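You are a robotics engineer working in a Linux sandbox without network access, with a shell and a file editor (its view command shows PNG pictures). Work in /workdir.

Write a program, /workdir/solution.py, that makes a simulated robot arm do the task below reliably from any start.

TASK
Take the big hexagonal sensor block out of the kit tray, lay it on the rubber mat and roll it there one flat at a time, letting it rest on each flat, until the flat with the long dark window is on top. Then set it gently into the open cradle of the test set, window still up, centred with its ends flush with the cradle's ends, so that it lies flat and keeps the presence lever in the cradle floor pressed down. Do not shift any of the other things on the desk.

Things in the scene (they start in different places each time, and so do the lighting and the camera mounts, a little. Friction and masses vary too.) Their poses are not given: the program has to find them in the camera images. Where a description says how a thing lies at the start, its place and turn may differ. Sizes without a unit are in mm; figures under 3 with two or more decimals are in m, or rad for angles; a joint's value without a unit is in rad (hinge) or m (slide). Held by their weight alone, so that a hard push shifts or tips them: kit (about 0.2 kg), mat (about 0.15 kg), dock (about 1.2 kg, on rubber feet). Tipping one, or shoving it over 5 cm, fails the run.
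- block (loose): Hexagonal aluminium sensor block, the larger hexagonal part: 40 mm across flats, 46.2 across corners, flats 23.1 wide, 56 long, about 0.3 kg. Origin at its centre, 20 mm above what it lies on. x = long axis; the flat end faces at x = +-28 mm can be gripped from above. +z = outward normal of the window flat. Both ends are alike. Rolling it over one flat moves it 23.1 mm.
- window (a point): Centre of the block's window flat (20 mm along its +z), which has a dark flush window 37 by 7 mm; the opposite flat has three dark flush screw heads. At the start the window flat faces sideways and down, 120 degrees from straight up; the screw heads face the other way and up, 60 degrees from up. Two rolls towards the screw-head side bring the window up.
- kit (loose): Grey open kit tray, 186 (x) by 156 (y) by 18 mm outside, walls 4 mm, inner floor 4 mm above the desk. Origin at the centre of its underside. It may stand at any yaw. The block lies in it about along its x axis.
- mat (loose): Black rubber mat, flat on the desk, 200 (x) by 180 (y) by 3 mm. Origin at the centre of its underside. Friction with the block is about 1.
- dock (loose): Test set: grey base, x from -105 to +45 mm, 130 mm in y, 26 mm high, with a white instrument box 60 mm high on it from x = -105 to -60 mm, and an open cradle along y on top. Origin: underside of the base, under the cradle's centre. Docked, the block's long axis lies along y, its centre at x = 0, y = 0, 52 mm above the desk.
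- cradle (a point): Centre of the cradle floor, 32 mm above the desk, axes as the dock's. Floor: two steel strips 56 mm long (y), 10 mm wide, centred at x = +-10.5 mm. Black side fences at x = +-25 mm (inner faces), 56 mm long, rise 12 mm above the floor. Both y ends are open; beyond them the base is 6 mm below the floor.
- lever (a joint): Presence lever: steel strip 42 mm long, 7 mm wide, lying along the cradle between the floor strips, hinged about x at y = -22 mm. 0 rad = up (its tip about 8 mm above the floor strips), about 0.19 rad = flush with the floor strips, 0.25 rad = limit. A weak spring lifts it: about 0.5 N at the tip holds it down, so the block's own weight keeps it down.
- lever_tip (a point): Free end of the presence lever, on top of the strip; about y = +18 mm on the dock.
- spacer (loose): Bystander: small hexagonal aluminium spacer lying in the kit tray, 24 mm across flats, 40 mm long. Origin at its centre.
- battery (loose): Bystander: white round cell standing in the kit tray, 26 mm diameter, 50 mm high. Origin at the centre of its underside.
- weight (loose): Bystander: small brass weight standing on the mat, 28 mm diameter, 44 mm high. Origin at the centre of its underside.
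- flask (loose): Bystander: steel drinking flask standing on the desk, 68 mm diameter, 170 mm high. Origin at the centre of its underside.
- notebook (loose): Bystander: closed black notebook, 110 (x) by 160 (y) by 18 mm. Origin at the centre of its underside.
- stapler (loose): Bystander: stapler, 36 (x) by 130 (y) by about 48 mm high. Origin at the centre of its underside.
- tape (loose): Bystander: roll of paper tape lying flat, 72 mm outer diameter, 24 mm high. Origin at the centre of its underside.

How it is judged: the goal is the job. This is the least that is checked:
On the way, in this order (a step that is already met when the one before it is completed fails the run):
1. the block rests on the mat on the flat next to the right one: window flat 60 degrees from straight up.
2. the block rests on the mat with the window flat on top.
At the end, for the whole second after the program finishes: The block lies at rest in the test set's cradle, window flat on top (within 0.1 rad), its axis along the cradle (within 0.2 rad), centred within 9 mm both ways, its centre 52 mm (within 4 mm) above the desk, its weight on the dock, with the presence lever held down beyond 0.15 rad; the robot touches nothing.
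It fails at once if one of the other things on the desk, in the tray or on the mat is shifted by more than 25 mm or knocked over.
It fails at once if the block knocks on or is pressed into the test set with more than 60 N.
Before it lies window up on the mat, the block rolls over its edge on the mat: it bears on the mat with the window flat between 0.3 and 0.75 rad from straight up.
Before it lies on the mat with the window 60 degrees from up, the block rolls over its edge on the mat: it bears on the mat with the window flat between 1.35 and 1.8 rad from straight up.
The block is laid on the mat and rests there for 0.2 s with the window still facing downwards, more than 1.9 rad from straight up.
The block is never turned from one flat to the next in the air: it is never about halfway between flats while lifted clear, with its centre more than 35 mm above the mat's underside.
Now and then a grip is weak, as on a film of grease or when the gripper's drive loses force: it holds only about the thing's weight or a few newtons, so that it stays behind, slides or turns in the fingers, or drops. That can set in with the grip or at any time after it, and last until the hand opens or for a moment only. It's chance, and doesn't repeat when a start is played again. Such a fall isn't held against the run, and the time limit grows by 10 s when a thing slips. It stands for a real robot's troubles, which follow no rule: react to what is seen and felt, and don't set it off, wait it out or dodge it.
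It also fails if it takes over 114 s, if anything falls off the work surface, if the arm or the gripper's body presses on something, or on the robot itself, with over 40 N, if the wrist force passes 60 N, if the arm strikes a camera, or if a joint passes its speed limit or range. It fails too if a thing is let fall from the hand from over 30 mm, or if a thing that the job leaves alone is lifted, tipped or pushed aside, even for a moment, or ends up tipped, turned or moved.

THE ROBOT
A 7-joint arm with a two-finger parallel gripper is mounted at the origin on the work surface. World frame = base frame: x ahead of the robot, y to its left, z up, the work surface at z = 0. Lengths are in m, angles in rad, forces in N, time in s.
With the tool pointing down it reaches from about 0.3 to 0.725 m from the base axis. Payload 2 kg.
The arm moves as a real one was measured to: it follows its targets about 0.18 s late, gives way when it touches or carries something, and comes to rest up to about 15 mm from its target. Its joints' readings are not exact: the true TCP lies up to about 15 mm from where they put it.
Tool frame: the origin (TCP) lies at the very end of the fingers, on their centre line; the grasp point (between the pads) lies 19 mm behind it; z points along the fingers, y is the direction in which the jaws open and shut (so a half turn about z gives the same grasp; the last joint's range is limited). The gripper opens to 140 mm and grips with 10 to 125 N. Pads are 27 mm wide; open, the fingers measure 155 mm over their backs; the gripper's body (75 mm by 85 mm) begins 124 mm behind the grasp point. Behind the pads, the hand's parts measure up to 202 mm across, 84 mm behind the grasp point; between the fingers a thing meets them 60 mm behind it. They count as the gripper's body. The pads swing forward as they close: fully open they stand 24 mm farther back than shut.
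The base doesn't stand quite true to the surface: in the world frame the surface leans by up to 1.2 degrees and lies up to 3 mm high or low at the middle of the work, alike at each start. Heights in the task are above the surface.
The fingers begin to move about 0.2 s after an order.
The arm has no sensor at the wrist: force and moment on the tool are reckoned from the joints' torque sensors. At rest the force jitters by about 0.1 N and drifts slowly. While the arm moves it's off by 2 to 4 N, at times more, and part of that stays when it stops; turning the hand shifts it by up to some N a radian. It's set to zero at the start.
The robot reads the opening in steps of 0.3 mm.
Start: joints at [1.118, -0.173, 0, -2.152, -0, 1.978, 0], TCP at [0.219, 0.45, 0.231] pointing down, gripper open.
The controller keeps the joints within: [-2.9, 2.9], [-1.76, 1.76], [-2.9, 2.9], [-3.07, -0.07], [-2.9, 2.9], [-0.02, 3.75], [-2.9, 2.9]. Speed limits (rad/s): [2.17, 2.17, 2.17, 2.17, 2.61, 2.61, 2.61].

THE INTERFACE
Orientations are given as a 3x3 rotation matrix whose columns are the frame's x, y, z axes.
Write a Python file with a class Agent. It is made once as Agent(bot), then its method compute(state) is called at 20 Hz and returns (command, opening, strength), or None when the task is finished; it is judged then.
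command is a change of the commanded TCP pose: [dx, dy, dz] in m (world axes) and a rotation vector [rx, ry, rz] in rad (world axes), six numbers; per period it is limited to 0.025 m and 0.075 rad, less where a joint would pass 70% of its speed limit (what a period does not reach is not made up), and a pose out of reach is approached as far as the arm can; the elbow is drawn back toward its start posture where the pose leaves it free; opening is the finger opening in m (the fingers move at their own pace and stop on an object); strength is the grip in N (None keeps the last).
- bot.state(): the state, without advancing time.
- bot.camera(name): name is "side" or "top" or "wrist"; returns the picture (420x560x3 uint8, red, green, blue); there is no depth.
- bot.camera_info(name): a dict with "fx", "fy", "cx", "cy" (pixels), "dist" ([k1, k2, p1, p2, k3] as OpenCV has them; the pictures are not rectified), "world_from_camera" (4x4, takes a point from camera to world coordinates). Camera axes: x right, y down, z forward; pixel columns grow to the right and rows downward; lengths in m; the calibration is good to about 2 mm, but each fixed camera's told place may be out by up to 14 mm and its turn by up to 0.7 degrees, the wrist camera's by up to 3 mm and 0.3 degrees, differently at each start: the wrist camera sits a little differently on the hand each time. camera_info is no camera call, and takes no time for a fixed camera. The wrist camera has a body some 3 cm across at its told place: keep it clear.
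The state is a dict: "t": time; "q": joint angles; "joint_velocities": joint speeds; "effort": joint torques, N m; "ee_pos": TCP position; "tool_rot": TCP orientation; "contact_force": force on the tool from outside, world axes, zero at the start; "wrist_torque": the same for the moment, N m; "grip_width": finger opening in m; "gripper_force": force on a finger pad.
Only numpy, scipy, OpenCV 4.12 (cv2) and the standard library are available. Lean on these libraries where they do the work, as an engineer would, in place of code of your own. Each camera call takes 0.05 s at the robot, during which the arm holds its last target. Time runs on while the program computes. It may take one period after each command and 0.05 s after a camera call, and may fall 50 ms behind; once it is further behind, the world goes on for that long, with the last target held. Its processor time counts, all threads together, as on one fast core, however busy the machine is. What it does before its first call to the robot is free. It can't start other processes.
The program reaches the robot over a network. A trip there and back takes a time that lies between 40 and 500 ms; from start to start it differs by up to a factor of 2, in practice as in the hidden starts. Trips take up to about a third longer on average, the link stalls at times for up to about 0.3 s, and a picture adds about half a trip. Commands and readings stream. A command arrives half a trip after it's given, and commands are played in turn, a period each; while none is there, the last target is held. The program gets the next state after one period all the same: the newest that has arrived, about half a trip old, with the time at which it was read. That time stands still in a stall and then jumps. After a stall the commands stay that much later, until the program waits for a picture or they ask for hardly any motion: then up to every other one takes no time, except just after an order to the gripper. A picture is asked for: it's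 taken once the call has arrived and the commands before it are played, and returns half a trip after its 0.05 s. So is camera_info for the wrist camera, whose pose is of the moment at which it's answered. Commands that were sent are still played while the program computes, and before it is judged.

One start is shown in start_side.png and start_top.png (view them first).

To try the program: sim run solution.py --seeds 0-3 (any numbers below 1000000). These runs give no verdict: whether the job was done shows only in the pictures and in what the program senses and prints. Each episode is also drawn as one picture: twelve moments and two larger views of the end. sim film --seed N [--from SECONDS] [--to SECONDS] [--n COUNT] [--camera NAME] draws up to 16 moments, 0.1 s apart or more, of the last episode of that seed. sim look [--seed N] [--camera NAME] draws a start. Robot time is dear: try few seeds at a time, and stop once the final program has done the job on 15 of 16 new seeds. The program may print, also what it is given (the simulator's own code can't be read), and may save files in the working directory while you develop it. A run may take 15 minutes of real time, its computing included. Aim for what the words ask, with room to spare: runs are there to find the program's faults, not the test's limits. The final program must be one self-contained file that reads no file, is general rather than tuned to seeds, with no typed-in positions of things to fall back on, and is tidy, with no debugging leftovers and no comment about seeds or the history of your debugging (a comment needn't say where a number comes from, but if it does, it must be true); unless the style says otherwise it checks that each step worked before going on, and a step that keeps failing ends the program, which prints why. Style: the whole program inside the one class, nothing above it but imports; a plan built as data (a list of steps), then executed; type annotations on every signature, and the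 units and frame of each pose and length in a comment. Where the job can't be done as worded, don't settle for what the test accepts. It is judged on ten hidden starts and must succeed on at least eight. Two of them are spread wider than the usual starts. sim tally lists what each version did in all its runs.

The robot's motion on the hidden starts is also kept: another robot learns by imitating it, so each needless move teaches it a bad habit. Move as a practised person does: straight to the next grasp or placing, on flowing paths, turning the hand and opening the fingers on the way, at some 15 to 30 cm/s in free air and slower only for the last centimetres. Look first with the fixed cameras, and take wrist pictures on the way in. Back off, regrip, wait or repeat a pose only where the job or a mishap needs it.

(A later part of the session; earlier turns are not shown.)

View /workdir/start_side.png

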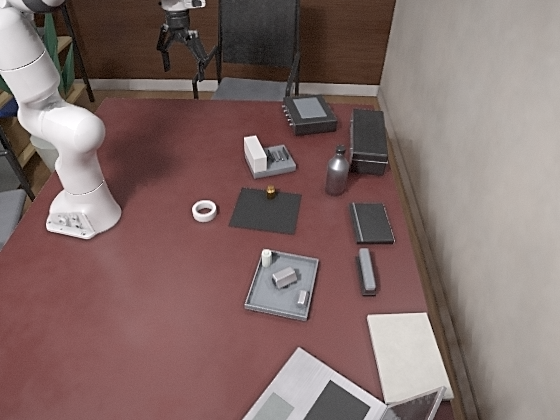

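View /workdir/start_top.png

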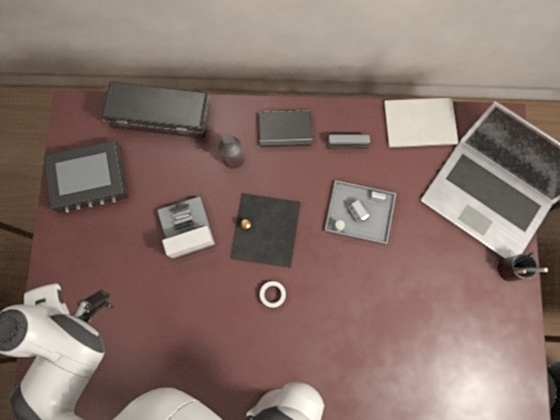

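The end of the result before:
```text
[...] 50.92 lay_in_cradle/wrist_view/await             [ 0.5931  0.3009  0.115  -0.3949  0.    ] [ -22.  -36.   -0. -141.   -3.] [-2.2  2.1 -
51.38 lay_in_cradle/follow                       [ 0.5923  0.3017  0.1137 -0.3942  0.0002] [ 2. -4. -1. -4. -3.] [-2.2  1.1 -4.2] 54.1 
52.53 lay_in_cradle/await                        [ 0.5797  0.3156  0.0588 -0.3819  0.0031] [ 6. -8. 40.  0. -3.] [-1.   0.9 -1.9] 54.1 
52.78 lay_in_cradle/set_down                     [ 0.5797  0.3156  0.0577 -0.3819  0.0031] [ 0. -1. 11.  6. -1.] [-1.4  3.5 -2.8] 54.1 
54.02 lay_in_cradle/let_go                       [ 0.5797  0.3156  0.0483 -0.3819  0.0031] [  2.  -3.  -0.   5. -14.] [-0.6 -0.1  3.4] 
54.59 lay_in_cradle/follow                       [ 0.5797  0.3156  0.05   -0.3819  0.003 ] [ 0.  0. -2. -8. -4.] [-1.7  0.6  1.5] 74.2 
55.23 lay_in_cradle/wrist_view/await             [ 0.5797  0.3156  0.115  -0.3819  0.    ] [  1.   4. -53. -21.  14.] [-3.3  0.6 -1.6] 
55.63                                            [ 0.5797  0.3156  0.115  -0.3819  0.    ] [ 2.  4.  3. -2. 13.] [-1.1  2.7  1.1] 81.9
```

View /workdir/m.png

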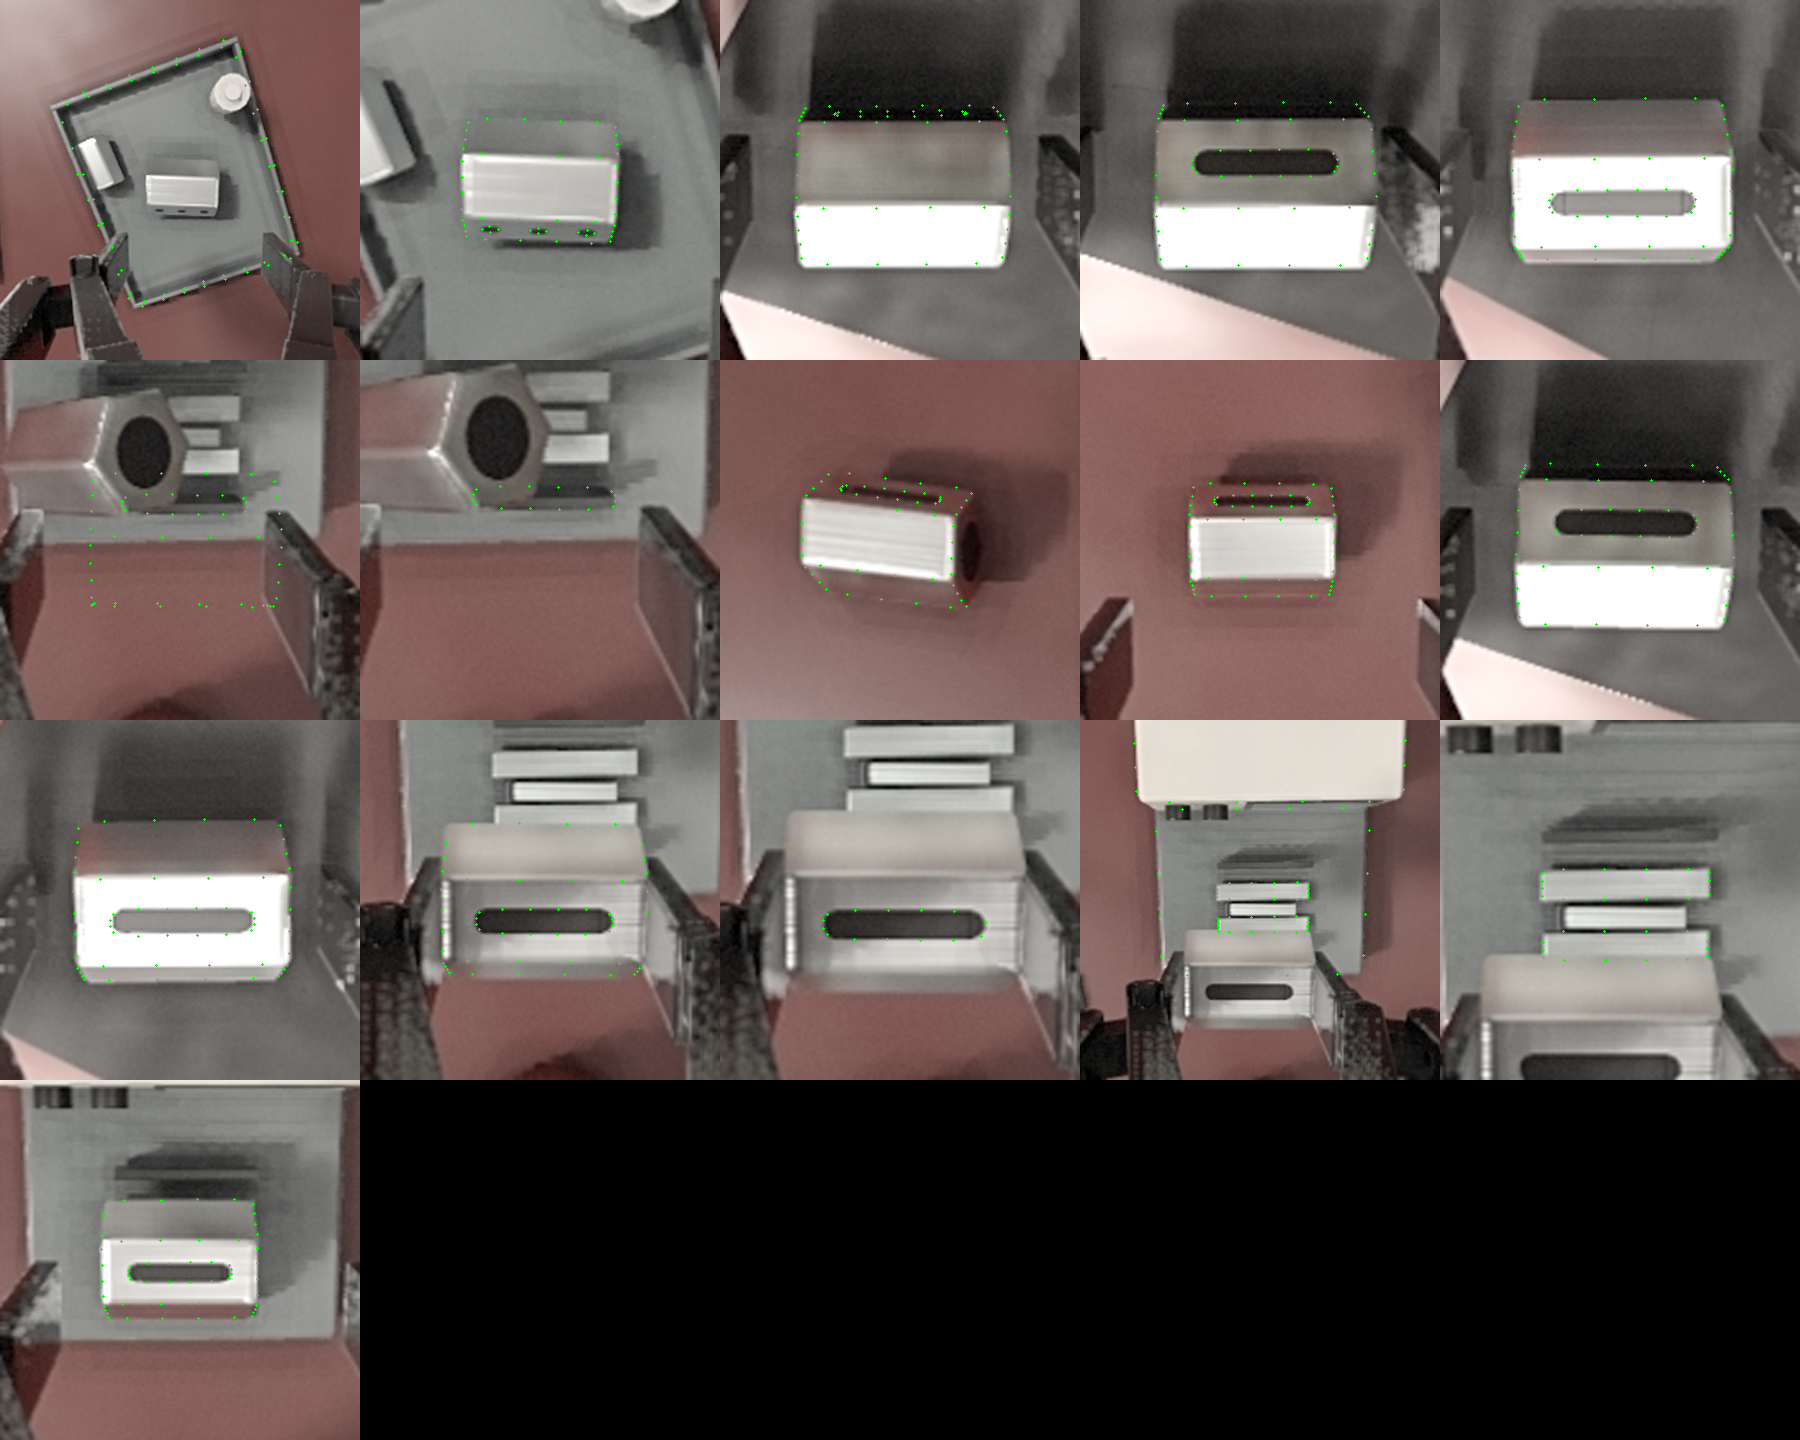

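```bash
cd /workdir; PYTHONPATH=dev python3 - <<'E'
from ed import *
rep('''            "marks": window + screws,
''','')
between("    def _see_block(","    def _see_held_block",'''    def _see_block(self, view: View, reach: float, turn: float) -> None:
        """Looks for the resting block within `reach` (m) and `turn` (rad) of its expected pose."""
        def resting(centre: np.ndarray, within: float, step: float) -> np.ndarray:
            grid = self._grid(self._level(centre, 0), (within, within, 0, turn, 0), (step, step, 1, 35 * step, 1))
            grid[:, 2] = self._floor(grid) + self.APOTHEM
            return grid

        def prior(poses: np.ndarray) -> np.ndarray:
            rolled = np.cos(poses[..., 4] * np.sign(np.cos(poses[..., 3] - self.block[3])) - self.block[4]) < 0.8
            return 0.015 * rolled + 0.0005 * ((poses[..., 2] - self._floor(poses) - self.APOTHEM) / 0.001) ** 2

        near = self.block
        if reach > 0.03:
            near, _ = self._match(view, "block shape", resting(near, reach, 0.004), (0.002, 0.002, 0, 0.05, 0),
                                  (0.003, 0.001), keep=80)
        block, _ = self._match_block(view, resting(near, 0.03, 0.003), (0.002, 0.002, 0.0015, 0.04, 0), (0.0022, 0.0009), prior)
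        self.q = self._score(view, "block shape", self._level(block, block[2])[None], 0.0012)[0]
        self.seen = self.q > 0.1
        if self.seen:
            self.block = self._facing(block, self._reachable_yaw(block, self.target[3]))

''')
rep("prior: Prior = lambda poses: 0.0) ->","prior: Prior = lambda poses: 0.0,\n               keep: int = 16) ->")
rep("np.argsort(-scores)[:16]","np.argsort(-scores)[:keep]")
save()
s=open('dev/t_wide.py').read()
s=s.replace("ms.append('%.2f/%.2f'%(r[1],A._score(a[0],'marks',r[0][None],.0009)[0]))","ms.append('%.2f'%r[1])").replace("(ms[-1],","(ms[-1]+'/%.2f'%A.q,").replace("%ms[-1])","%(ms[-1]+'/%.2f'%A.q))").replace("range(1):","range(3):")
open('dev/t_wide.py','w').write(s)
s=open('dev/t_blk.py').read()
s=s.replace("s%.2f m%.2f'%(","s%.2f m%.2f'%(").replace("*1e3,sc[0],sc[0]-max","*1e3,A.q,sc[0]-max")
open('dev/t_blk.py','w').write(s)
E
python3 dev/t_wide.py 2 3 4 5 6 7 8 9 11 12;  python3 dev/t_blk.py 2 3 4 5 6 7 8 9 11
```

```text
2 0.17/0.32(0) 0.17/0.32(0) 0.17/0.32(0) none:0.08/0.10 | 0.23/0.39(0) 0.23/0.38(0) 0.23/0.39(0) none:0.05/0.08 | cpu 0.79
3 0.18/0.37(0) 0.18/0.37(0) 0.18/0.37(0) none:0.08/0.12 | 0.25/0.45(0) 0.25/0.45(0) 0.25/0.45(0) none:0.08/0.14 | cpu 0.81
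4 0.16/0.30(0) 0.16/0.30(0) 0.16/0.30(0) none:0.07/0.06 | 0.21/0.32(1) 0.21/0.33(0) 0.21/0.32(1) none:0.04/0.08 | cpu 0.85
5 0.13/0.37(0) 0.13/0.37(0) 0.13/0.37(0) none:0.07/0.12 | 0.23/0.41(0) 0.23/0.41(0) 0.23/0.41(0) none:0.07/0.10 | cpu 0.83
6 0.17/0.32(1) 0.17/0.32(0) 0.17/0.32(0) none:0.06/0.10 | 0.23/0.38(0) 0.23/0.38(1) 0.23/0.38(1) none:0.06/0.08 | cpu 0.86
7 0.13/0.36(1) 0.13/0.35(0) 0.13/0.36(1) none:0.09/0.09 | 0.23/0.39(0) 0.23/0.39(0) 0.23/0.39(0) none:0.06/0.09 | cpu 0.85
8 0.17/0.31(0) 0.17/0.31(0) 0.17/0.31(0) none:0.06/0.09 | 0.23/0.39(0) 0.23/0.39(0) 0.23/0.39(0) none:0.05/0.07 | cpu 0.87
9 0.18/0.39(0) 0.18/0.39(0) 0.18/0.39(0) none:0.05/0.08 | 0.22/0.39(0) 0.22/0.39(0) 0.22/0.39(0) none:0.05/0.06 | cpu 0.81
11 0.14/0.24(0) 0.14/0.24(0) 0.14/0.24(0) none:0.07/0.13 | 0.24/0.43(0) 0.24/0.43(0) 0.24/0.43(0) none:0.05/0.06 | cpu 0.80
12 0.16/0.42(0) 0.16/0.42(0) 0.16/0.42(0) none:0.07/0.05 | 0.25/0.46(0) 0.25/0.46(0) 0.25/0.46(0) none:0.06/0.06 | cpu 0.88
2 2 dz-0.7 s0.32 m0.11 | 2 dz+1.2 s0.44 m0.03 | 1 dz+2.3 s0.45 m0.10 | 0 dz+3.1 s0.49 m0.13 | H z11.6 x1.1 res-0.1 | 0 dz+0.0 s0.39 m0.12
3 2 dz-0.6 s0.37 m0.10 | 2 dz+1.0 s0.47 m0.04 | 1 dz+0.2 s0.47 m0.10 | 0 dz+0.2 s0.42 m0.12 | H z6.4 x-2.0 res+0.9 | 0 dz+1.3 s0.45 m0.12
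4 2 dz-0.7 s0.30 m0.09 | 2 dz+0.9 s0.47 m0.04 | 1 dz+1.2 s0.49 m0.09 | 0 dz+1.3 s0.44 m0.12 | H z3.1 x-2.6 res+1.5 | 0 dz-0.5 s0.33 m0.11
5 -2 dz+0.4 s0.37 m0.04 | -2 dz-0.8 s0.38 m0.02 | -1 dz+1.0 s0.41 m0.13 | 0 dz+0.7 s0.44 m0.13 | H z8.1 x4.3 res+1.3 | 0 dz+1.3 s0.41 m0.12
6 2 dz-0.8 s0.32 m0.10 | 2 dz+0.3 s0.49 m0.04 | 1 dz-0.2 s0.46 m0.10 | 0 dz+1.2 s0.42 m0.12 | H z8.1 x0.6 res+2.4 | 0 dz+0.8 s0.38 m0.12
7 -2 dz+0.3 s0.35 m0.05 | -2 dz-1.1 s0.42 m0.02 | -1 dz-1.4 s0.41 m0.12 | 0 dz-0.8 s0.50 m0.12 | H z8.9 x-1.2 res+1.5 | 0 dz+0.8 s0.39 m0.11
8 2 dz-0.9 s0.31 m0.09 | 2 dz+2.8 s0.49 m0.04 | 1 dz+2.3 s0.47 m0.10 | 0 dz+1.6 s0.49 m0.12 | H z7.2 x-4.1 res+0.2 | 0 dz+1.0 s0.39 m0.12
9 2 dz+1.2 s0.39 m0.11 | 2 dz+0.3 s0.39 m0.04 | 1 dz+0.2 s0.39 m0.09 | 0 dz-0.4 s0.42 m0.13 | 0 dz-0.2 s0.43 m0.12 | H z7.0 x1.3 res+1.9 | 0 dz+0.8 s0.38 m0.12
11 2 dz-0.6 s0.23 m0.10 | 2 dz-0.6 s0.50 m0.05 | 1 dz-1.4 s0.43 m0.10 | 0 dz-0.4 s0.39 m0.13 | -1 dz-0.7 s0.34 m0.10 | -1 dz-0.0 s0.33 m0.12 | 0 dz-0.2 s0.36 m0.13 | H z10.6 x1.0 res+1.9 | 0 dz+1.4 s0.43 m0.11
```

```bash
cd /workdir; PYTHONPATH=dev python3 - <<'E'
from ed import *
rep('''        self.q = self._score(view, "block shape", self._level(block, block[2])[None], 0.0012)[0]
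        self.seen = self.q > 0.1
''','''        self.seen = self._score(view, "block shape", self._level(block, block[2])[None], 0.0012)[0] > 0.18
''')
between("    def _grip(","        widths = deque",'''    def _approach(self, goal: np.ndarray) -> Motion:
        """Brings the open hand to `goal`: down from above, or by a nudge if it is all but there."""
        if self.target[2] > goal[2] + 0.04:
            over = self._raised(goal, 0.055)
            over[2] = min(over[2], self.target[2])
            yield from self._follow(self._curve([self.target, over, self._raised(goal, 0.035), goal]), speed=0.18)
            yield from self._await(across=0.005, height=0.012)
        elif np.linalg.norm((goal - self._hand()) * (1, 1, 1.5, 0.08, 0.05)) > 0.006:
            yield from self._follow(self._curve([self.target, goal]))
            yield from self._await(across=0.007, height=0.006)

    def _grip(self, lean: float) -> Motion:
        """Closes the fingers on the block's ends, with the hand leaning by `lean`."""
        self.seen, self.astray = False, True
        for command in self._approach(self._grasp(self.block, lean)):
            yield command
            if self._blocked():
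                raise self.Mishap("the fingers have come down on something")
        self.opening, self.touching = self.LENGTH - 0.02, True
''')
rep('''        hand = self._hand()
        self.block[3] = hand[3]
''','''        if self.state["gripper_force"] < 0.3 * self.GRIP:
            raise self.Mishap("the grip is weak")
        hand = self._hand()
        self.block[3] = hand[3]
''')
rep("        if self.touching:\n","        if self.touching or self._blocked():\n")
rep("    def _velocity(",'''    def _blocked(self) -> bool:
        """Whether something pushes up on the hand harder than the force reading ever errs."""
        return min(self.felt[-1], self.felt[-2]) > 12

    def _velocity(''')
rep("deque([0.0], maxlen=8)","deque([0.0] * 8, maxlen=8)")
rep('"the block cannot be found"','"the block is not seen lying on a flat anywhere near"')
save()
E
cat solution.py; awk 'length>120' solution.py | wc -l
```

```text
import itertools
from collections import deque
from typing import Any, Callable, Iterator, NamedTuple, Optional, Sequence

import cv2
import numpy as np
from scipy.interpolate import BSpline
from scipy.ndimage import map_coordinates
from scipy.spatial.transform import Rotation


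class Agent:
    """Takes the sensor block from the tray, rolls it window up on the mat and docks it.

    Units are m, rad, N and s. A pose is the array (x, y, z, yaw, lean) in the world frame as the
    joint readings give it: a turn by yaw about the vertical, then by lean about the turned y axis.
    The hand's pose is that of the TCP, with the jaws along y and the fingers pointing along -z.
    The block's pose has its long axis along y and its window facing +z, so a block and the hand
    that grips its ends share their yaw, and rolling towards +x adds to the lean of both.
    """

    Motion = Iterator[np.ndarray]  # one TCP command per period
    Prior = Callable[[np.ndarray], Any]  # poses to what their unlikeliness takes off a match's score

    class Mishap(Exception):
        """An attempt went wrong in a way that another attempt can mend."""

    class Stop(Exception):
        """The job cannot go on."""

    class Step(NamedTuple):
        """A state to bring the block to."""
        name: str
        place: str  # what it rests on
        flats: int  # flats between the window and the top

    class View(NamedTuple):
        """An undistorted picture and where it was taken from."""
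        rgb: np.ndarray
        layers: np.ndarray      # brightness stacked above redness
        projection: np.ndarray  # 3x4, world (m) to pixels
        pose: np.ndarray        # 4x4, world from camera

    class Edge(NamedTuple):
        """A contrast expected in a picture, in its object's frame; a model stacks many."""
        points: np.ndarray   # samples along it, m
        across: np.ndarray   # unit direction across it at each sample
        normal: np.ndarray   # of the face it lies on
        sign: Any            # +1: higher on the side `across` points to, -1: lower, 0: either
        layer: Any
        weight: Any
        doubt: Any           # what it costs if it should show and does not
        faint: Any           # the contrast that counts as half an edge

    # Sizes of the things, m.
    FLAT = np.pi / 3  # rad from one flat to the next
    APOTHEM, SIDE, LENGTH = 0.020, 0.0231, 0.056
    MAT_HALF, MAT_TOP = (0.100, 0.090), 0.003
    TRAY_HALF, TRAY_RIM, TRAY_FLOOR = (0.093, 0.078), 0.018, 0.004
    DOCK_TOP, CRADLE_FLOOR, BOX_TOP = 0.026, 0.032, 0.086

    # The hand's work.
    PERIOD = 0.05        # s
    OPEN = 0.082         # m between the pads, clear of the block's ends
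    GRIP = 50.0          # N
    DEPTH = 0.009        # m by which the TCP reaches past the block's axis
    CLEAR = 0.075        # m, TCP height above which it may move sideways among the small things
    LOOK = 0.115         # m, TCP height for wrist pictures
    SPEED, ACCEL = 0.28, 0.7  # m/s and m/s^2 in free air
    CREEP = 0.022        # m/s when setting down
    PRESS = 6.0          # N on the mat while rolling, on top of the block's weight
    WEIGHT = 3.0         # N, the block's
    LEVERS = np.array([1.0, 1.0, 1.0, 0.25, 0.3])  # m of path that a unit of each pose term counts as
    ATTEMPTS = 6         # actions allowed for one step

    # The arm: modified DH rows (a in m, d in m, alpha in rad) and a model of how it gives way.
    LINKS = ((0, 0.333, 0), (0, 0, -np.pi / 2), (0, 0.316, np.pi / 2), (0.0825, 0, np.pi / 2),
             (-0.0825, 0.384, -np.pi / 2), (0, 0, np.pi / 2), (0.088, 0, np.pi / 2))
    TCP_TO_FLANGE, TCP_TO_WRIST = 0.244, 0.351                 # m back along the fingers
    JOINT_SPEEDS = 0.5 * np.repeat([2.17, 2.61], [4, 3])        # rad/s, half the limits
    JOINT_STIFFNESS = np.array([40, 30, 50, 25, 35, 25, 10.0])  # N m/rad
    FLANGE_STIFFNESS = np.repeat([680.0, 22.0], 3)              # N/m and N m/rad
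    JOINT_FRICTION = np.array([0.45, 0.55, 0.5, 1.1, 0.8, 0.17, 0.6])  # N m

    BRIGHTNESS, REDNESS = 0, 1  # picture layers
    SAMPLES = 4                 # per edge

    def __init__(self, bot: Any) -> None:
        cv2.setNumThreads(1)
        self.plan = [
            self.Step("lay the block on the mat", "mat", 2),
            self.Step("roll it to the flat next to the right one", "mat", 1),
            self.Step("roll it window up", "mat", 0),
            self.Step("set it into the cradle", "cradle", 0),
        ]
        self.bot = bot
        self.models = self._build_models()
        self.random = np.random.default_rng(0)
        self.state = bot.state()

        # What is known of the scene: poses, world frame.
        self.tray = self.mat = self.dock = self.block = self.weight = np.zeros(5)
        self.flasks = np.zeros((2, 5))  # its two likeliest places; both are kept clear of
        self.seen = False        # whether the wrist camera has seen the block since it last moved
        self.astray = False      # whether it may lie well away from where it is thought to be
        self.in_hand = np.eye(4)  # the held block in the hand's frame
        self.lens: dict = {}     # the wrist camera's calibration
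        self.mount = np.eye(4)   # the wrist camera in the tool frame

        # Motion: the pose wanted of the hand, and what is commanded to get it there.
        self.target = self._hand()
        self.trail = deque([self.target] * 13, maxlen=13)
        self.sent_position = self.state["ee_pos"].copy()
        self.sent_turn = Rotation.from_matrix(self.state["tool_rot"])
        self.trim = np.zeros(6)     # learnt offset, world, m and rad
        self.sliding = np.zeros(7)  # direction in which each joint last moved, -1 to 1
        self.joints = self.state["q"]  # joint angles that the target stands for
        self.lift = 0.0             # upward force asked of the arm, N
        self.applied = 0.0          # the same, ramped, N
        self.touching = False       # whether the desk, not the trim, decides where the hand is
        self.holding = False
        self.felt = deque([0.0] * 8, maxlen=8)  # the last readings of the upward force on the tool, N
        self.opening = self.state["grip_width"]
        self.job = self._execute()

    def compute(self, state: dict) -> Optional[tuple[np.ndarray, float, float]]:
        self.state = state
        command = next(self.job, None)
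        return None if command is None else (command, self.opening, self.GRIP)

    # ---------------------------------------------------------------- the plan

    def _execute(self) -> Motion:
        try:
            self._survey()
            for step in self.plan:
                yield from self._achieve(step)
                self._report(f"done: {step.name}")
        except self.Stop as reason:
            self._report(f"stopped: {reason}")

    def _achieve(self, step: Step) -> Motion:
        """Acts on the block as it is seen to lie, until it is seen in the step's state."""
        for attempt in itertools.count():
            if not self.seen:
                yield from self._find_block()
            flats = self._flats(self.block)
            if (self._place(self.block), flats) == (step.place, step.flats):
                return
            if attempt == self.ATTEMPTS:
                raise self.Stop(f"could not {step.name} in {attempt} attempts")
            try:
                if flats == step.flats and step.place == "cradle":
                    yield from self._grip(0.0)
                    yield from self._lay_in_cradle()
                elif flats != step.flats and self._can_roll(step.flats):
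                    yield from self._roll(step.flats)
                else:
                    yield from self._grip(0.0)
                    yield from self._lay_on_mat(step.flats)
            except self.Mishap as reason:
                self._report(f"mishap: {reason}")
                yield from self._let_go()

    def _report(self, text: str) -> None:
        print(f"{self.state['t']:5.1f} s  {text}")

    # ---------------------------------------------------------------- actions on the block

    def _find_block(self) -> Motion:
        """Brings the hand over where the block is thought to be and finds it with the wrist camera."""
        self.opening = self.OPEN
        back = 0.0  # m by which to stand back for a wider view
        for _ in range(5):
            expected = self.block = self._facing(self.block, self._reachable_yaw(self.block, self.target[3]))
            yield from self._follow(self._route(self._shifted(self._level(expected, self.LOOK), (0.015 + back, 0, back))))
            view = yield from self._wrist_view()
            if self._place(expected) == "tray":
                self._see_tray(view)
            self._see_block(view, 0.12 + back / 2 if self.astray else 0.03, np.pi / 2)
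            if self.seen and not back and np.linalg.norm((self.block - expected)[:2]) < 0.05:
                return
            self.astray = True
            back = 0.0 if self.seen else min(back + 0.06, 0.12)
        raise self.Stop("the block is not seen lying on a flat anywhere near")

    def _approach(self, goal: np.ndarray) -> Motion:
        """Brings the open hand to `goal`: down from above, or by a nudge if it is all but there."""
        if self.target[2] > goal[2] + 0.04:
            over = self._raised(goal, 0.055)
            over[2] = min(over[2], self.target[2])
            yield from self._follow(self._curve([self.target, over, self._raised(goal, 0.035), goal]), speed=0.18)
            yield from self._await(across=0.005, height=0.012)
        elif np.linalg.norm((goal - self._hand()) * (1, 1, 1.5, 0.08, 0.05)) > 0.006:
            yield from self._follow(self._curve([self.target, goal]))
            yield from self._await(across=0.007, height=0.006)

    def _grip(self, lean: float) -> Motion:
        """Closes the fingers on the block's ends, with the hand leaning by `lean`."""
        self.seen, self.astray = False, True
        for command in self._approach(self._grasp(self.block, lean)):
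            yield command
            if self._blocked():
                raise self.Mishap("the fingers have come down on something")
        self.opening, self.touching = self.LENGTH - 0.02, True
        widths = deque([self.OPEN], maxlen=3)
        for _ in range(40):
            if (yield from self._hold()):
                widths.append(self.state["grip_width"])
            if widths[0] < self.OPEN - 0.008 and np.ptp(widths) < 0.0007:
                break
        if abs(widths[-1] - self.LENGTH) > 0.0045:
            raise self.Mishap(f"the fingers stopped at {widths[-1] * 1000:.0f} mm, not on the block's ends")
        if self.state["gripper_force"] < 0.3 * self.GRIP:
            raise self.Mishap("the grip is weak")
        hand = self._hand()
        self.block[3] = hand[3]
        self.in_hand = np.linalg.inv(self._frames(hand)) @ self._frames(self.block)
        self.in_hand[1, 3] = 0.0
        self.holding = True

    def _let_go(self) -> Motion:
        self.holding, self.lift = False, 0.0
        self.opening = self.OPEN
        for _ in range(30):
            yield from self._hold()
            if self.state["grip_width"] > self.LENGTH + 0.008:
                break
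        self.touching = False

    def _lay_on_mat(self, flats: int) -> Motion:
        """Carries the held block to a spot on the mat from which it can be rolled."""
        goal = self._hand_for(self._choose_spot(flats))
        self.touching, self.lift = False, self.WEIGHT
        yield from self._follow(self._route(self._raised(goal, 0.014)), end_speed=self.CREEP)
        yield from self._set_down(goal[2] - 0.03)
        self.mat[2] = self.block[2] - self.APOTHEM - self.MAT_TOP
        yield from self._rest_on_mat()

    def _roll(self, flats: int) -> Motion:
        """Grips the block with the hand leaning back and tips it over its leading edge."""
        way = np.sign(self._roll_goal(flats) - self._turns(self.block))
        unloaded = np.median(self.felt)
        yield from self._grip(-way * self.FLAT / 2)
        edge = self._shifted(self._level(self.block, self.block[2]), (way * self.SIDE / 2, 0, -self.APOTHEM))
        self.lift = -self.PRESS * (1.2 + 0.6 * self._outwards(self.block, way))  # the arm eases off as it stretches
        arc = self._turned(self.target, edge, np.linspace(0, way * self.FLAT, 30))
        for period, command in enumerate(self._follow(arc, speed=0.19)):
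            yield command
            if period >= len(self.trail):  # by now the press is felt
                excess = self.state["contact_force"][2] - unloaded - self.PRESS
                self.lift = np.clip(self.lift + 0.06 * excess, -3 * self.PRESS, 0)
        yield from self._await(pace=0.06)
        yield from self._rest_on_mat()

    def _rest_on_mat(self) -> Motion:
        """Lets the block rest, swings the open hand to where the next grip starts, and looks."""
        yield from self._let_go()
        turns = self._turns(self.block)
        self.block[4] = turns * self.FLAT
        ready = self._grasp(self.block, np.sign(turns) * self.FLAT / 2)
        yield from self._follow(self._curve([self.target, self._raised((self.target + ready) / 2, 0.014), ready]))
        self._see_block((yield from self._wrist_view()), 0.03, 0.3)

    def _lay_in_cradle(self) -> Motion:
        """Carries the held block over the cradle, lines the two up in one picture and sets it in."""
        above = self._shifted(self._level(self.dock, self.LOOK), (0.02, 0, 0))
        above[3] = self._reachable_yaw(self.dock, self.dock[3])
        self.touching, self.lift = False, self.WEIGHT
        yield from self._follow(self._route(above))
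        view = yield from self._wrist_view()
        self._see_held_block(view)
        if abs(self.block[4]) > 0.3:
            self._report("mishap: the block has turned in the fingers")
            yield from self._lay_on_mat(0)
            return
        self._see_dock(view)
        goal = self._hand_for(self._facing(self._seat(), self.target[3]))
        path = self._curve([self.target, self._raised(goal, 0.045), self._raised(goal, 0.03), self._raised(goal, 0.012)])
        yield from self._follow(path, speed=0.12, end_speed=self.CREEP)
        yield from self._await(across=0.002, height=0.015)
        yield from self._set_down(goal[2] - 0.025)
        yield from self._let_go()
        yield from self._follow(self._curve([self.target, self._level(self.target, self.LOOK)]))
        self._see_block((yield from self._wrist_view()), 0.03, 0.3)

    def _set_down(self, lowest: float) -> Motion:
        """Lowers the hand until the block is felt to bear, going no lower than z = `lowest`."""
        heights, forces = deque(maxlen=4), []
        while self.target[2] > lowest:
            if not (yield from self._tick(self._raised(self.target, -self.CREEP * self.PERIOD))):
                continue
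            heights.append(self.state["ee_pos"][2])
< truncated lines 294-623 >
...e(top, "dock", self._varied(cells, 3, np.arange(-np.pi, np.pi, 0.17)), rough, (0.011, 0.004))
        cells = cells[np.linalg.norm((cells - self.dock)[:, :2], axis=1) > 0.11]
        self.tray = self._require(top, "tray", self._varied(cells, 3, np.arange(0, np.pi, 0.17)), rough, (0.011, 0.003))

        grid = self._grid(self._raised(self.tray, self.TRAY_FLOOR + self.APOTHEM),
                          (0.04, 0.04, 0, np.pi / 2, 0), (0.004, 0.004, 1, 0.2, 1))
        self.block, _ = self._match_block(top, grid, (0.003, 0.003, 0, 0.1, 0), (0.0035, 0.0028),
                                          lambda poses: ~np.isclose(np.abs(poses[..., 4]), 2 * self.FLAT))

        # The flask is sought in both pictures at once; the mat ties the two together.
        grid = self._grid(self.mat, (0.05, 0.05, 0, 0, 0), (0.01, 0.01, 1, 1, 1))
        skew = (self._match(side, "mat", grid, rough, (0.01, 0.004))[0] - self.mat) * (1, 1, 0, 0, 0)
        cells = self._grid(middle + (0.08, 0, 0, 0, 0), (0.33, 0.55, 0, 0, 0), (0.007, 0.007, 1, 1, 1))
        for thing in (self.mat, self.dock, self.tray):
            cells = cells[np.linalg.norm((cells - thing)[:, :2], axis=1) > 0.085]
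        cells = cells[np.argsort(-self._score(top, "flask from above", cells, 0.008))[:400]]
        cells = (cells[:, None] + self._grid(np.zeros(5), (0.005, 0.005, 0, 0, 0), (0.0025, 0.005, 1, 1, 1))).reshape(-1, 5)
        cells[:, 3] = np.arctan2(cells[:, 1] - side.pose[1, 3], cells[:, 0] - side.pose[0, 3])
        both = self._score(top, "flask from above", cells, 0.008) + self._score(side, "flask", cells + skew, 0.004)
        best = cells[np.argmax(both)]
        rivals = np.where(np.linalg.norm((cells - best)[:, :2], axis=1) > 0.08, both, -np.inf)
        self.flasks = np.array([best, cells[np.argmax(rivals)] if rivals.max() > both.max() - 0.08 else best])

    def _wrist_view(self) -> Motion:
        """Takes a wrist picture once the hand is nearly still, and returns the View."""
        yield from self._await(across=0.015, height=0.015, pace=0.05)
        rgb = self.bot.camera("wrist")
        self.state = self.bot.state()
        self.trail.extend([self.target] * len(self.trail))
        tool, moved = self._tool(), 0.1 * self._velocity()  # the picture is about 0.1 s older than the state
        tool[:3, :3] = Rotation.from_rotvec(-moved[3:]).as_matrix() @ tool[:3, :3]
        tool[:3, 3] -= moved[:3]
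        return self._view(rgb, {**self.lens, "world_from_camera": tool @ self.mount})

    def _see_tray(self, view: View) -> None:
        """Finds the tray from close by, and moves all that the top camera saw by the same amount."""
        grid = self._grid(self.tray, (0.04, 0.04, 0.02, 0.04, 0), (0.005, 0.005, 0.01, 0.04, 1))
        tray, score = self._match(view, "tray", grid, (0.003, 0.003, 0.005, 0.02, 0), (0.004, 0.001))
        if score > 0.1:
            shift = (tray - self.tray) * (1, 1, 1, 0, 0)
            self.mat, self.dock, self.block, self.weight, self.flasks = (
                pose + shift for pose in (self.mat, self.dock, self.block, self.weight, self.flasks))
            self.tray = tray

    def _see_block(self, view: View, reach: float, turn: float) -> None:
        """Looks for the resting block within `reach` (m) and `turn` (rad) of its expected pose."""
        def resting(centre: np.ndarray, within: float, step: float) -> np.ndarray:
            grid = self._grid(self._level(centre, 0), (within, within, 0, turn, 0), (step, step, 1, 35 * step, 1))
            grid[:, 2] = self._floor(grid) + self.APOTHEM
            return grid

        def prior(poses: np.ndarray) -> np.ndarray:
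            rolled = np.cos(poses[..., 4] * np.sign(np.cos(poses[..., 3] - self.block[3])) - self.block[4]) < 0.8
            return 0.015 * rolled + 0.0005 * ((poses[..., 2] - self._floor(poses) - self.APOTHEM) / 0.001) ** 2

        near = self.block
        if reach > 0.03:
            near, _ = self._match(view, "block shape", resting(near, reach, 0.004), (0.002, 0.002, 0, 0.05, 0),
                                  (0.003, 0.001), keep=80)
        block, _ = self._match_block(view, resting(near, 0.03, 0.003), (0.002, 0.002, 0.0015, 0.04, 0), (0.0022, 0.0009), prior)
        self.seen = self._score(view, "block shape", self._level(block, block[2])[None], 0.0012)[0] > 0.18
        if self.seen:
            self.block = self._facing(block, self._reachable_yaw(block, self.target[3]))

    def _see_held_block(self, view: View) -> None:
        """Measures how the block sits between the fingers; a turn in them must be plain to count."""
        gaps = (0.0022, 0.0007)
        grid = self._grid(self.block * (1, 1, 1, 1, 0), (0.012, 0.009, 0.018, 0, 0.4), (0.003, 0.003, 0.006, 1, 0.2))

        def prior(poses: np.ndarray) -> np.ndarray:
            off = np.abs(poses - self.block)
            return off[..., 2] + np.minimum(0.3 * off[..., 4], 0.04)

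        block, score = self._match_block(view, grid, (0.002, 0.002, 0.003, 0, 0.05), gaps, prior)
        block, _ = self._match(view, "window", block[None], (0.001, 0.001, 0.004, 0, 0), (0.0012, 0.0007), prior)
        if score < 0.1:
            raise self.Mishap("the block is not seen in the hand")
        tool = view.pose @ np.linalg.inv(self.mount)
        self.in_hand = np.linalg.inv(tool * (1, -1, -1, 1)) @ self._frames(block)
        self.block = block

    def _see_dock(self, view: View) -> None:
        """Finds the test set from close by, then its cradle more exactly."""
        grid = self._grid(self.dock, (0.04, 0.04, 0.02, 0.06, 0), (0.005, 0.005, 0.01, 0.06, 1))
        dock = self._require(view, "dock", grid, (0.003, 0.003, 0.005, 0.03, 0), (0.004, 0.001))
        self.dock, _ = self._match(view, "cradle", dock[None], (0.0012, 0.0012, 0, 0, 0), (0.002, 0.001))

    # ---------------------------------------------------------------- matching models to pictures

    def _view(self, rgb: np.ndarray, info: dict) -> View:
        lens = np.array([[info["fx"], 0, info["cx"]], [0, info["fy"], info["cy"]], [0, 0, 1]])
        rgb = cv2.undistort(rgb, lens, np.asarray(info["dist"])).astype(np.float32)
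        red, green, blue = cv2.split(rgb)
        layers = np.vstack([(red + green + blue) / 384, (2 * red - green - blue) / 200])
        pose = np.asarray(info["world_from_camera"])
        return self.View(rgb, layers, lens @ np.linalg.inv(pose)[:3], pose)

    def _sample(self, view: View, image: np.ndarray, poses: np.ndarray) -> np.ndarray:
        """The image's value where each pose's origin shows."""
        u, v, w = view.projection[:, :3] @ poses[:, :3].T + view.projection[:, 3:]
        return map_coordinates(image, [v / w, u / w], order=1, mode="nearest")

    def _score(self, view: View, name: str, poses: np.ndarray, gap: float) -> np.ndarray:
        """How well each pose fits, up to 1: the contrasts `gap` (m) either side of the model's edges."""
        model, rows = self.models[name], view.rgb.shape[0]
        points = np.array([model.points + gap * model.across, model.points - gap * model.across])
        shape = points.shape[:-1]
        points = np.c_[points.reshape(-1, 3), np.ones(np.prod(shape))].T.astype(np.float32)
        layer = np.broadcast_to(model.layer[:, None] * rows, shape).ravel().astype(np.float32)
        scores = []
        for frames in np.array_split(self._frames(poses), len(poses) // 1000 + 1):
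            u, v, w = np.moveaxis((view.projection @ frames).astype(np.float32) @ points, 1, 0)
            values = cv2.remap(view.layers, u / w, np.clip(v / w, 0, rows - 1) + layer, cv2.INTER_LINEAR,
                               borderMode=cv2.BORDER_REPLICATE).reshape(-1, *shape)
            step = values[:, 0] - values[:, 1]
            step = np.einsum("pes->pe", step / (np.abs(step) + model.faint[:, None].astype(np.float32))) / self.SAMPLES
            evidence = np.where(model.sign == 0, np.abs(step), step * model.sign) - model.doubt
            to_eye = np.einsum("pij,pi->pj", frames[:, :3, :3], view.pose[:3, 3] - frames[:, :3, 3])
            to_eye /= np.linalg.norm(to_eye, axis=1, keepdims=True)
            scores.append(evidence * np.clip((to_eye @ model.normal.T - 0.1) / 0.45, 0, 1) @ model.weight / model.weight.sum())
        return np.concatenate(scores)

    def _match(self, view: View, name: str, poses: np.ndarray, spread: Sequence[float],
               gaps: tuple[float, float], prior: Prior = lambda poses: 0.0,
               keep: int = 16) -> tuple[np.ndarray, float]:
        """Best pose and its score: the best few of `poses` are jittered ever more finely, and thinned."""
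        scores = self._score(view, name, poses, gaps[0]) - prior(poses)
        poses = poses[np.argsort(-scores)[:keep]]
        for stage, gap in enumerate(np.geomspace(*gaps, 12)):
            count = max(30, 150 // len(poses))
            jitter = self.random.normal(size=(len(poses), count, 5)) * spread * 0.8 ** stage
            jitter[:, 0] = 0
            tried = poses[:, None] + jitter
            scores = self._score(view, name, tried.reshape(-1, 5), gap).reshape(len(poses), count) - prior(tried)
            poses, scores = tried[np.arange(len(poses)), scores.argmax(axis=1)], scores.max(axis=1)
            poses = poses[np.argsort(-scores)[:max(1, 2 * len(poses) // 3)]]
        return poses[0], scores.max()

    def _require(self, view: View, name: str, poses: np.ndarray, spread: Sequence[float],
                 gaps: tuple[float, float]) -> np.ndarray:
        pose, score = self._match(view, name, poses, spread, gaps)
        if score < 0.1:
            raise self.Stop(f"the {name} cannot be found")
        return pose

    def _match_block(self, view: View, poses: np.ndarray, spread: Sequence[float], gaps: tuple[float, float],
                     prior: Prior) -> tuple[np.ndarray, float]:
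        """Finds the block's shape first, then lets its window and screws tell which flat is up."""
        poses = poses[np.argsort(-self._score(view, "block shape", poses, gaps[0]))[:400]]
        turned = np.concatenate([poses + (0, 0, 0, 0, turns * self.FLAT) for turns in range(-3, 3)])
        return self._match(view, "block", turned, spread, gaps, prior)

    # ---------------------------------------------------------------- models of the things

    def _line(self, start: Sequence[float], end: Sequence[float], across: Sequence[float], sign: int = 0,
              layer: int = BRIGHTNESS, weight: float = 1.0, doubt: float = 0.15, faint: float = 0.15) -> Edge:
        share = (np.arange(self.SAMPLES)[:, None] + 0.5) / self.SAMPLES
        points = (1 - share) * start + share * end
        return self.Edge(points, np.tile(across, (self.SAMPLES, 1)), np.array([0, 0, 1]), sign, layer, weight, doubt, faint)

    def _rectangle(self, centre: Sequence[float], half: Sequence[float], pieces: int = 1, **kind: Any) -> list[Edge]:
        """A level rectangle's sides, each cut into pieces; `across` points outwards."""
        sides = []
        for out in np.array([(1, 0, 0), (0, 1, 0), (-1, 0, 0), (0, -1, 0)]):
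            middle, along = centre + out * (*half, 0), np.cross((0, 0, 1), out) * (*half, 0)
            cuts = np.linspace(middle - along, middle + along, pieces + 1)
            sides += [self._line(a, b, out, **kind) for a, b in zip(cuts, cuts[1:])]
        return sides

    def _arc(self, centre: Sequence[float], radius: float, bearing: float, half_angle: float, **kind: Any) -> Edge:
        """Part of a level circle, `half_angle` either side of `bearing`; `across` points outwards."""
        bearings = bearing + half_angle * ((2 * np.arange(self.SAMPLES) + 1) / self.SAMPLES - 1)
        out = np.c_[np.cos(bearings), np.sin(bearings), 0 * bearings]
        return self._line(centre, centre, (0, 0, 0), **kind)._replace(points=centre + radius * out, across=out)

    def _flat(self, turns: int, edges: list[Edge]) -> list[Edge]:
        """Edges given on the block's top flat, moved to the flat `turns` further round."""
        turn = self._frames(np.array([0, 0, 0, 0, turns * self.FLAT]))[:3, :3].T
        return [e._replace(points=e.points @ turn, across=e.across @ turn, normal=e.normal @ turn) for e in edges]

    def _build_models(self) -> dict[str, Edge]:
        """Each thing's edges in its own frame, stacked."""
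        grey = {"sign": 1, "layer": self.REDNESS}  # the desk around it is redder
        outline = self._rectangle((0, 0, self.APOTHEM), (self.SIDE / 2, self.LENGTH / 2 - 0.0005))
        dark = {"sign": 1, "doubt": 0.28, "faint": 0.09}
        window = [self._line((x * 0.0035, -0.015, self.APOTHEM), (x * 0.0035, 0.015, self.APOTHEM), (x, 0, 0),
                             weight=2.0, **dark) for x in (-1, 1)]
        window += [self._arc((0, y * 0.015, self.APOTHEM), 0.0035, y * np.pi / 2, 1.0, weight=2.0, **dark) for y in (-1, 1)]
        screws = self._flat(3, [self._arc((0, y, self.APOTHEM), 0.003, np.pi / 4, np.pi, weight=2.0, **dark)
                                for y in (-0.018, 0, 0.018)])
        inner = np.subtract(self.TRAY_HALF, 0.004)
        box = (-0.0825, 0, self.BOX_TOP), (0.0222, 0.0647)
        cradle = [edge for x in (-0.0105, 0.0105)
                  for edge in self._rectangle((x, 0, self.CRADLE_FLOOR), (0.005, 0.028), sign=-1)]
        models = {
            "block shape": [edge for turns in (-1, 0, 1) for edge in self._flat(turns, outline)],
            "block": [edge for turns in range(6) for edge in self._flat(turns, outline)] + window + screws,
            "window": window,
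            "mat": self._rectangle((0, 0, self.MAT_TOP), self.MAT_HALF, **grey)
            + self._rectangle((0, 0, self.MAT_TOP), self.MAT_HALF, sign=1, weight=0.5),
            "tray": self._rectangle((0, 0, self.TRAY_RIM), self.TRAY_HALF, 2, **grey)
            + self._rectangle((0, 0, self.TRAY_RIM), self.TRAY_HALF, 2, weight=0.7)
            + self._rectangle((0, 0, self.TRAY_RIM), inner, 2, weight=0.5),
            "dock": self._rectangle(*box, sign=-1, weight=2.0)
            + self._rectangle((-0.0075, 0, self.DOCK_TOP), (0.0525, 0.065), **grey)
            + [edge._replace(weight=0.3) for edge in cradle],
            "cradle": cradle,
            "flask from above": [self._arc((0, 0, 0.12), 0.033, a, np.pi / 4, **kind) for a in np.arange(4) * np.pi / 2
                                 for kind in ({**grey, "faint": 0.03}, {"sign": 1, "faint": 0.5, "weight": 0.7})],
            "flask": [self._line((0, y * r, low), (0, y * r, high), (0, y, 0), faint=0.04) for y in (-1, 1)
                      for r, low, high in ((0.034, 0, 0.035), (0.034, 0.035, 0.07), (0.034, 0.07, 0.11), (0.014, 0.158, 0.17))]
            + [self._line((0, y * 0.032, 0.06), (0, y * 0.032, 0.12), (0, y, 0), faint=0.02, weight=2.0, **grey) for y in (-1, 1)]
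            + [self._arc((0, 0, 0.002), 0.033, a * np.pi, np.pi / 4, faint=0.04) for a in (0.75, 1.25)],
        }
        return {name: self.Edge(*map(np.array, zip(*edges))) for name, edges in models.items()}
11
```

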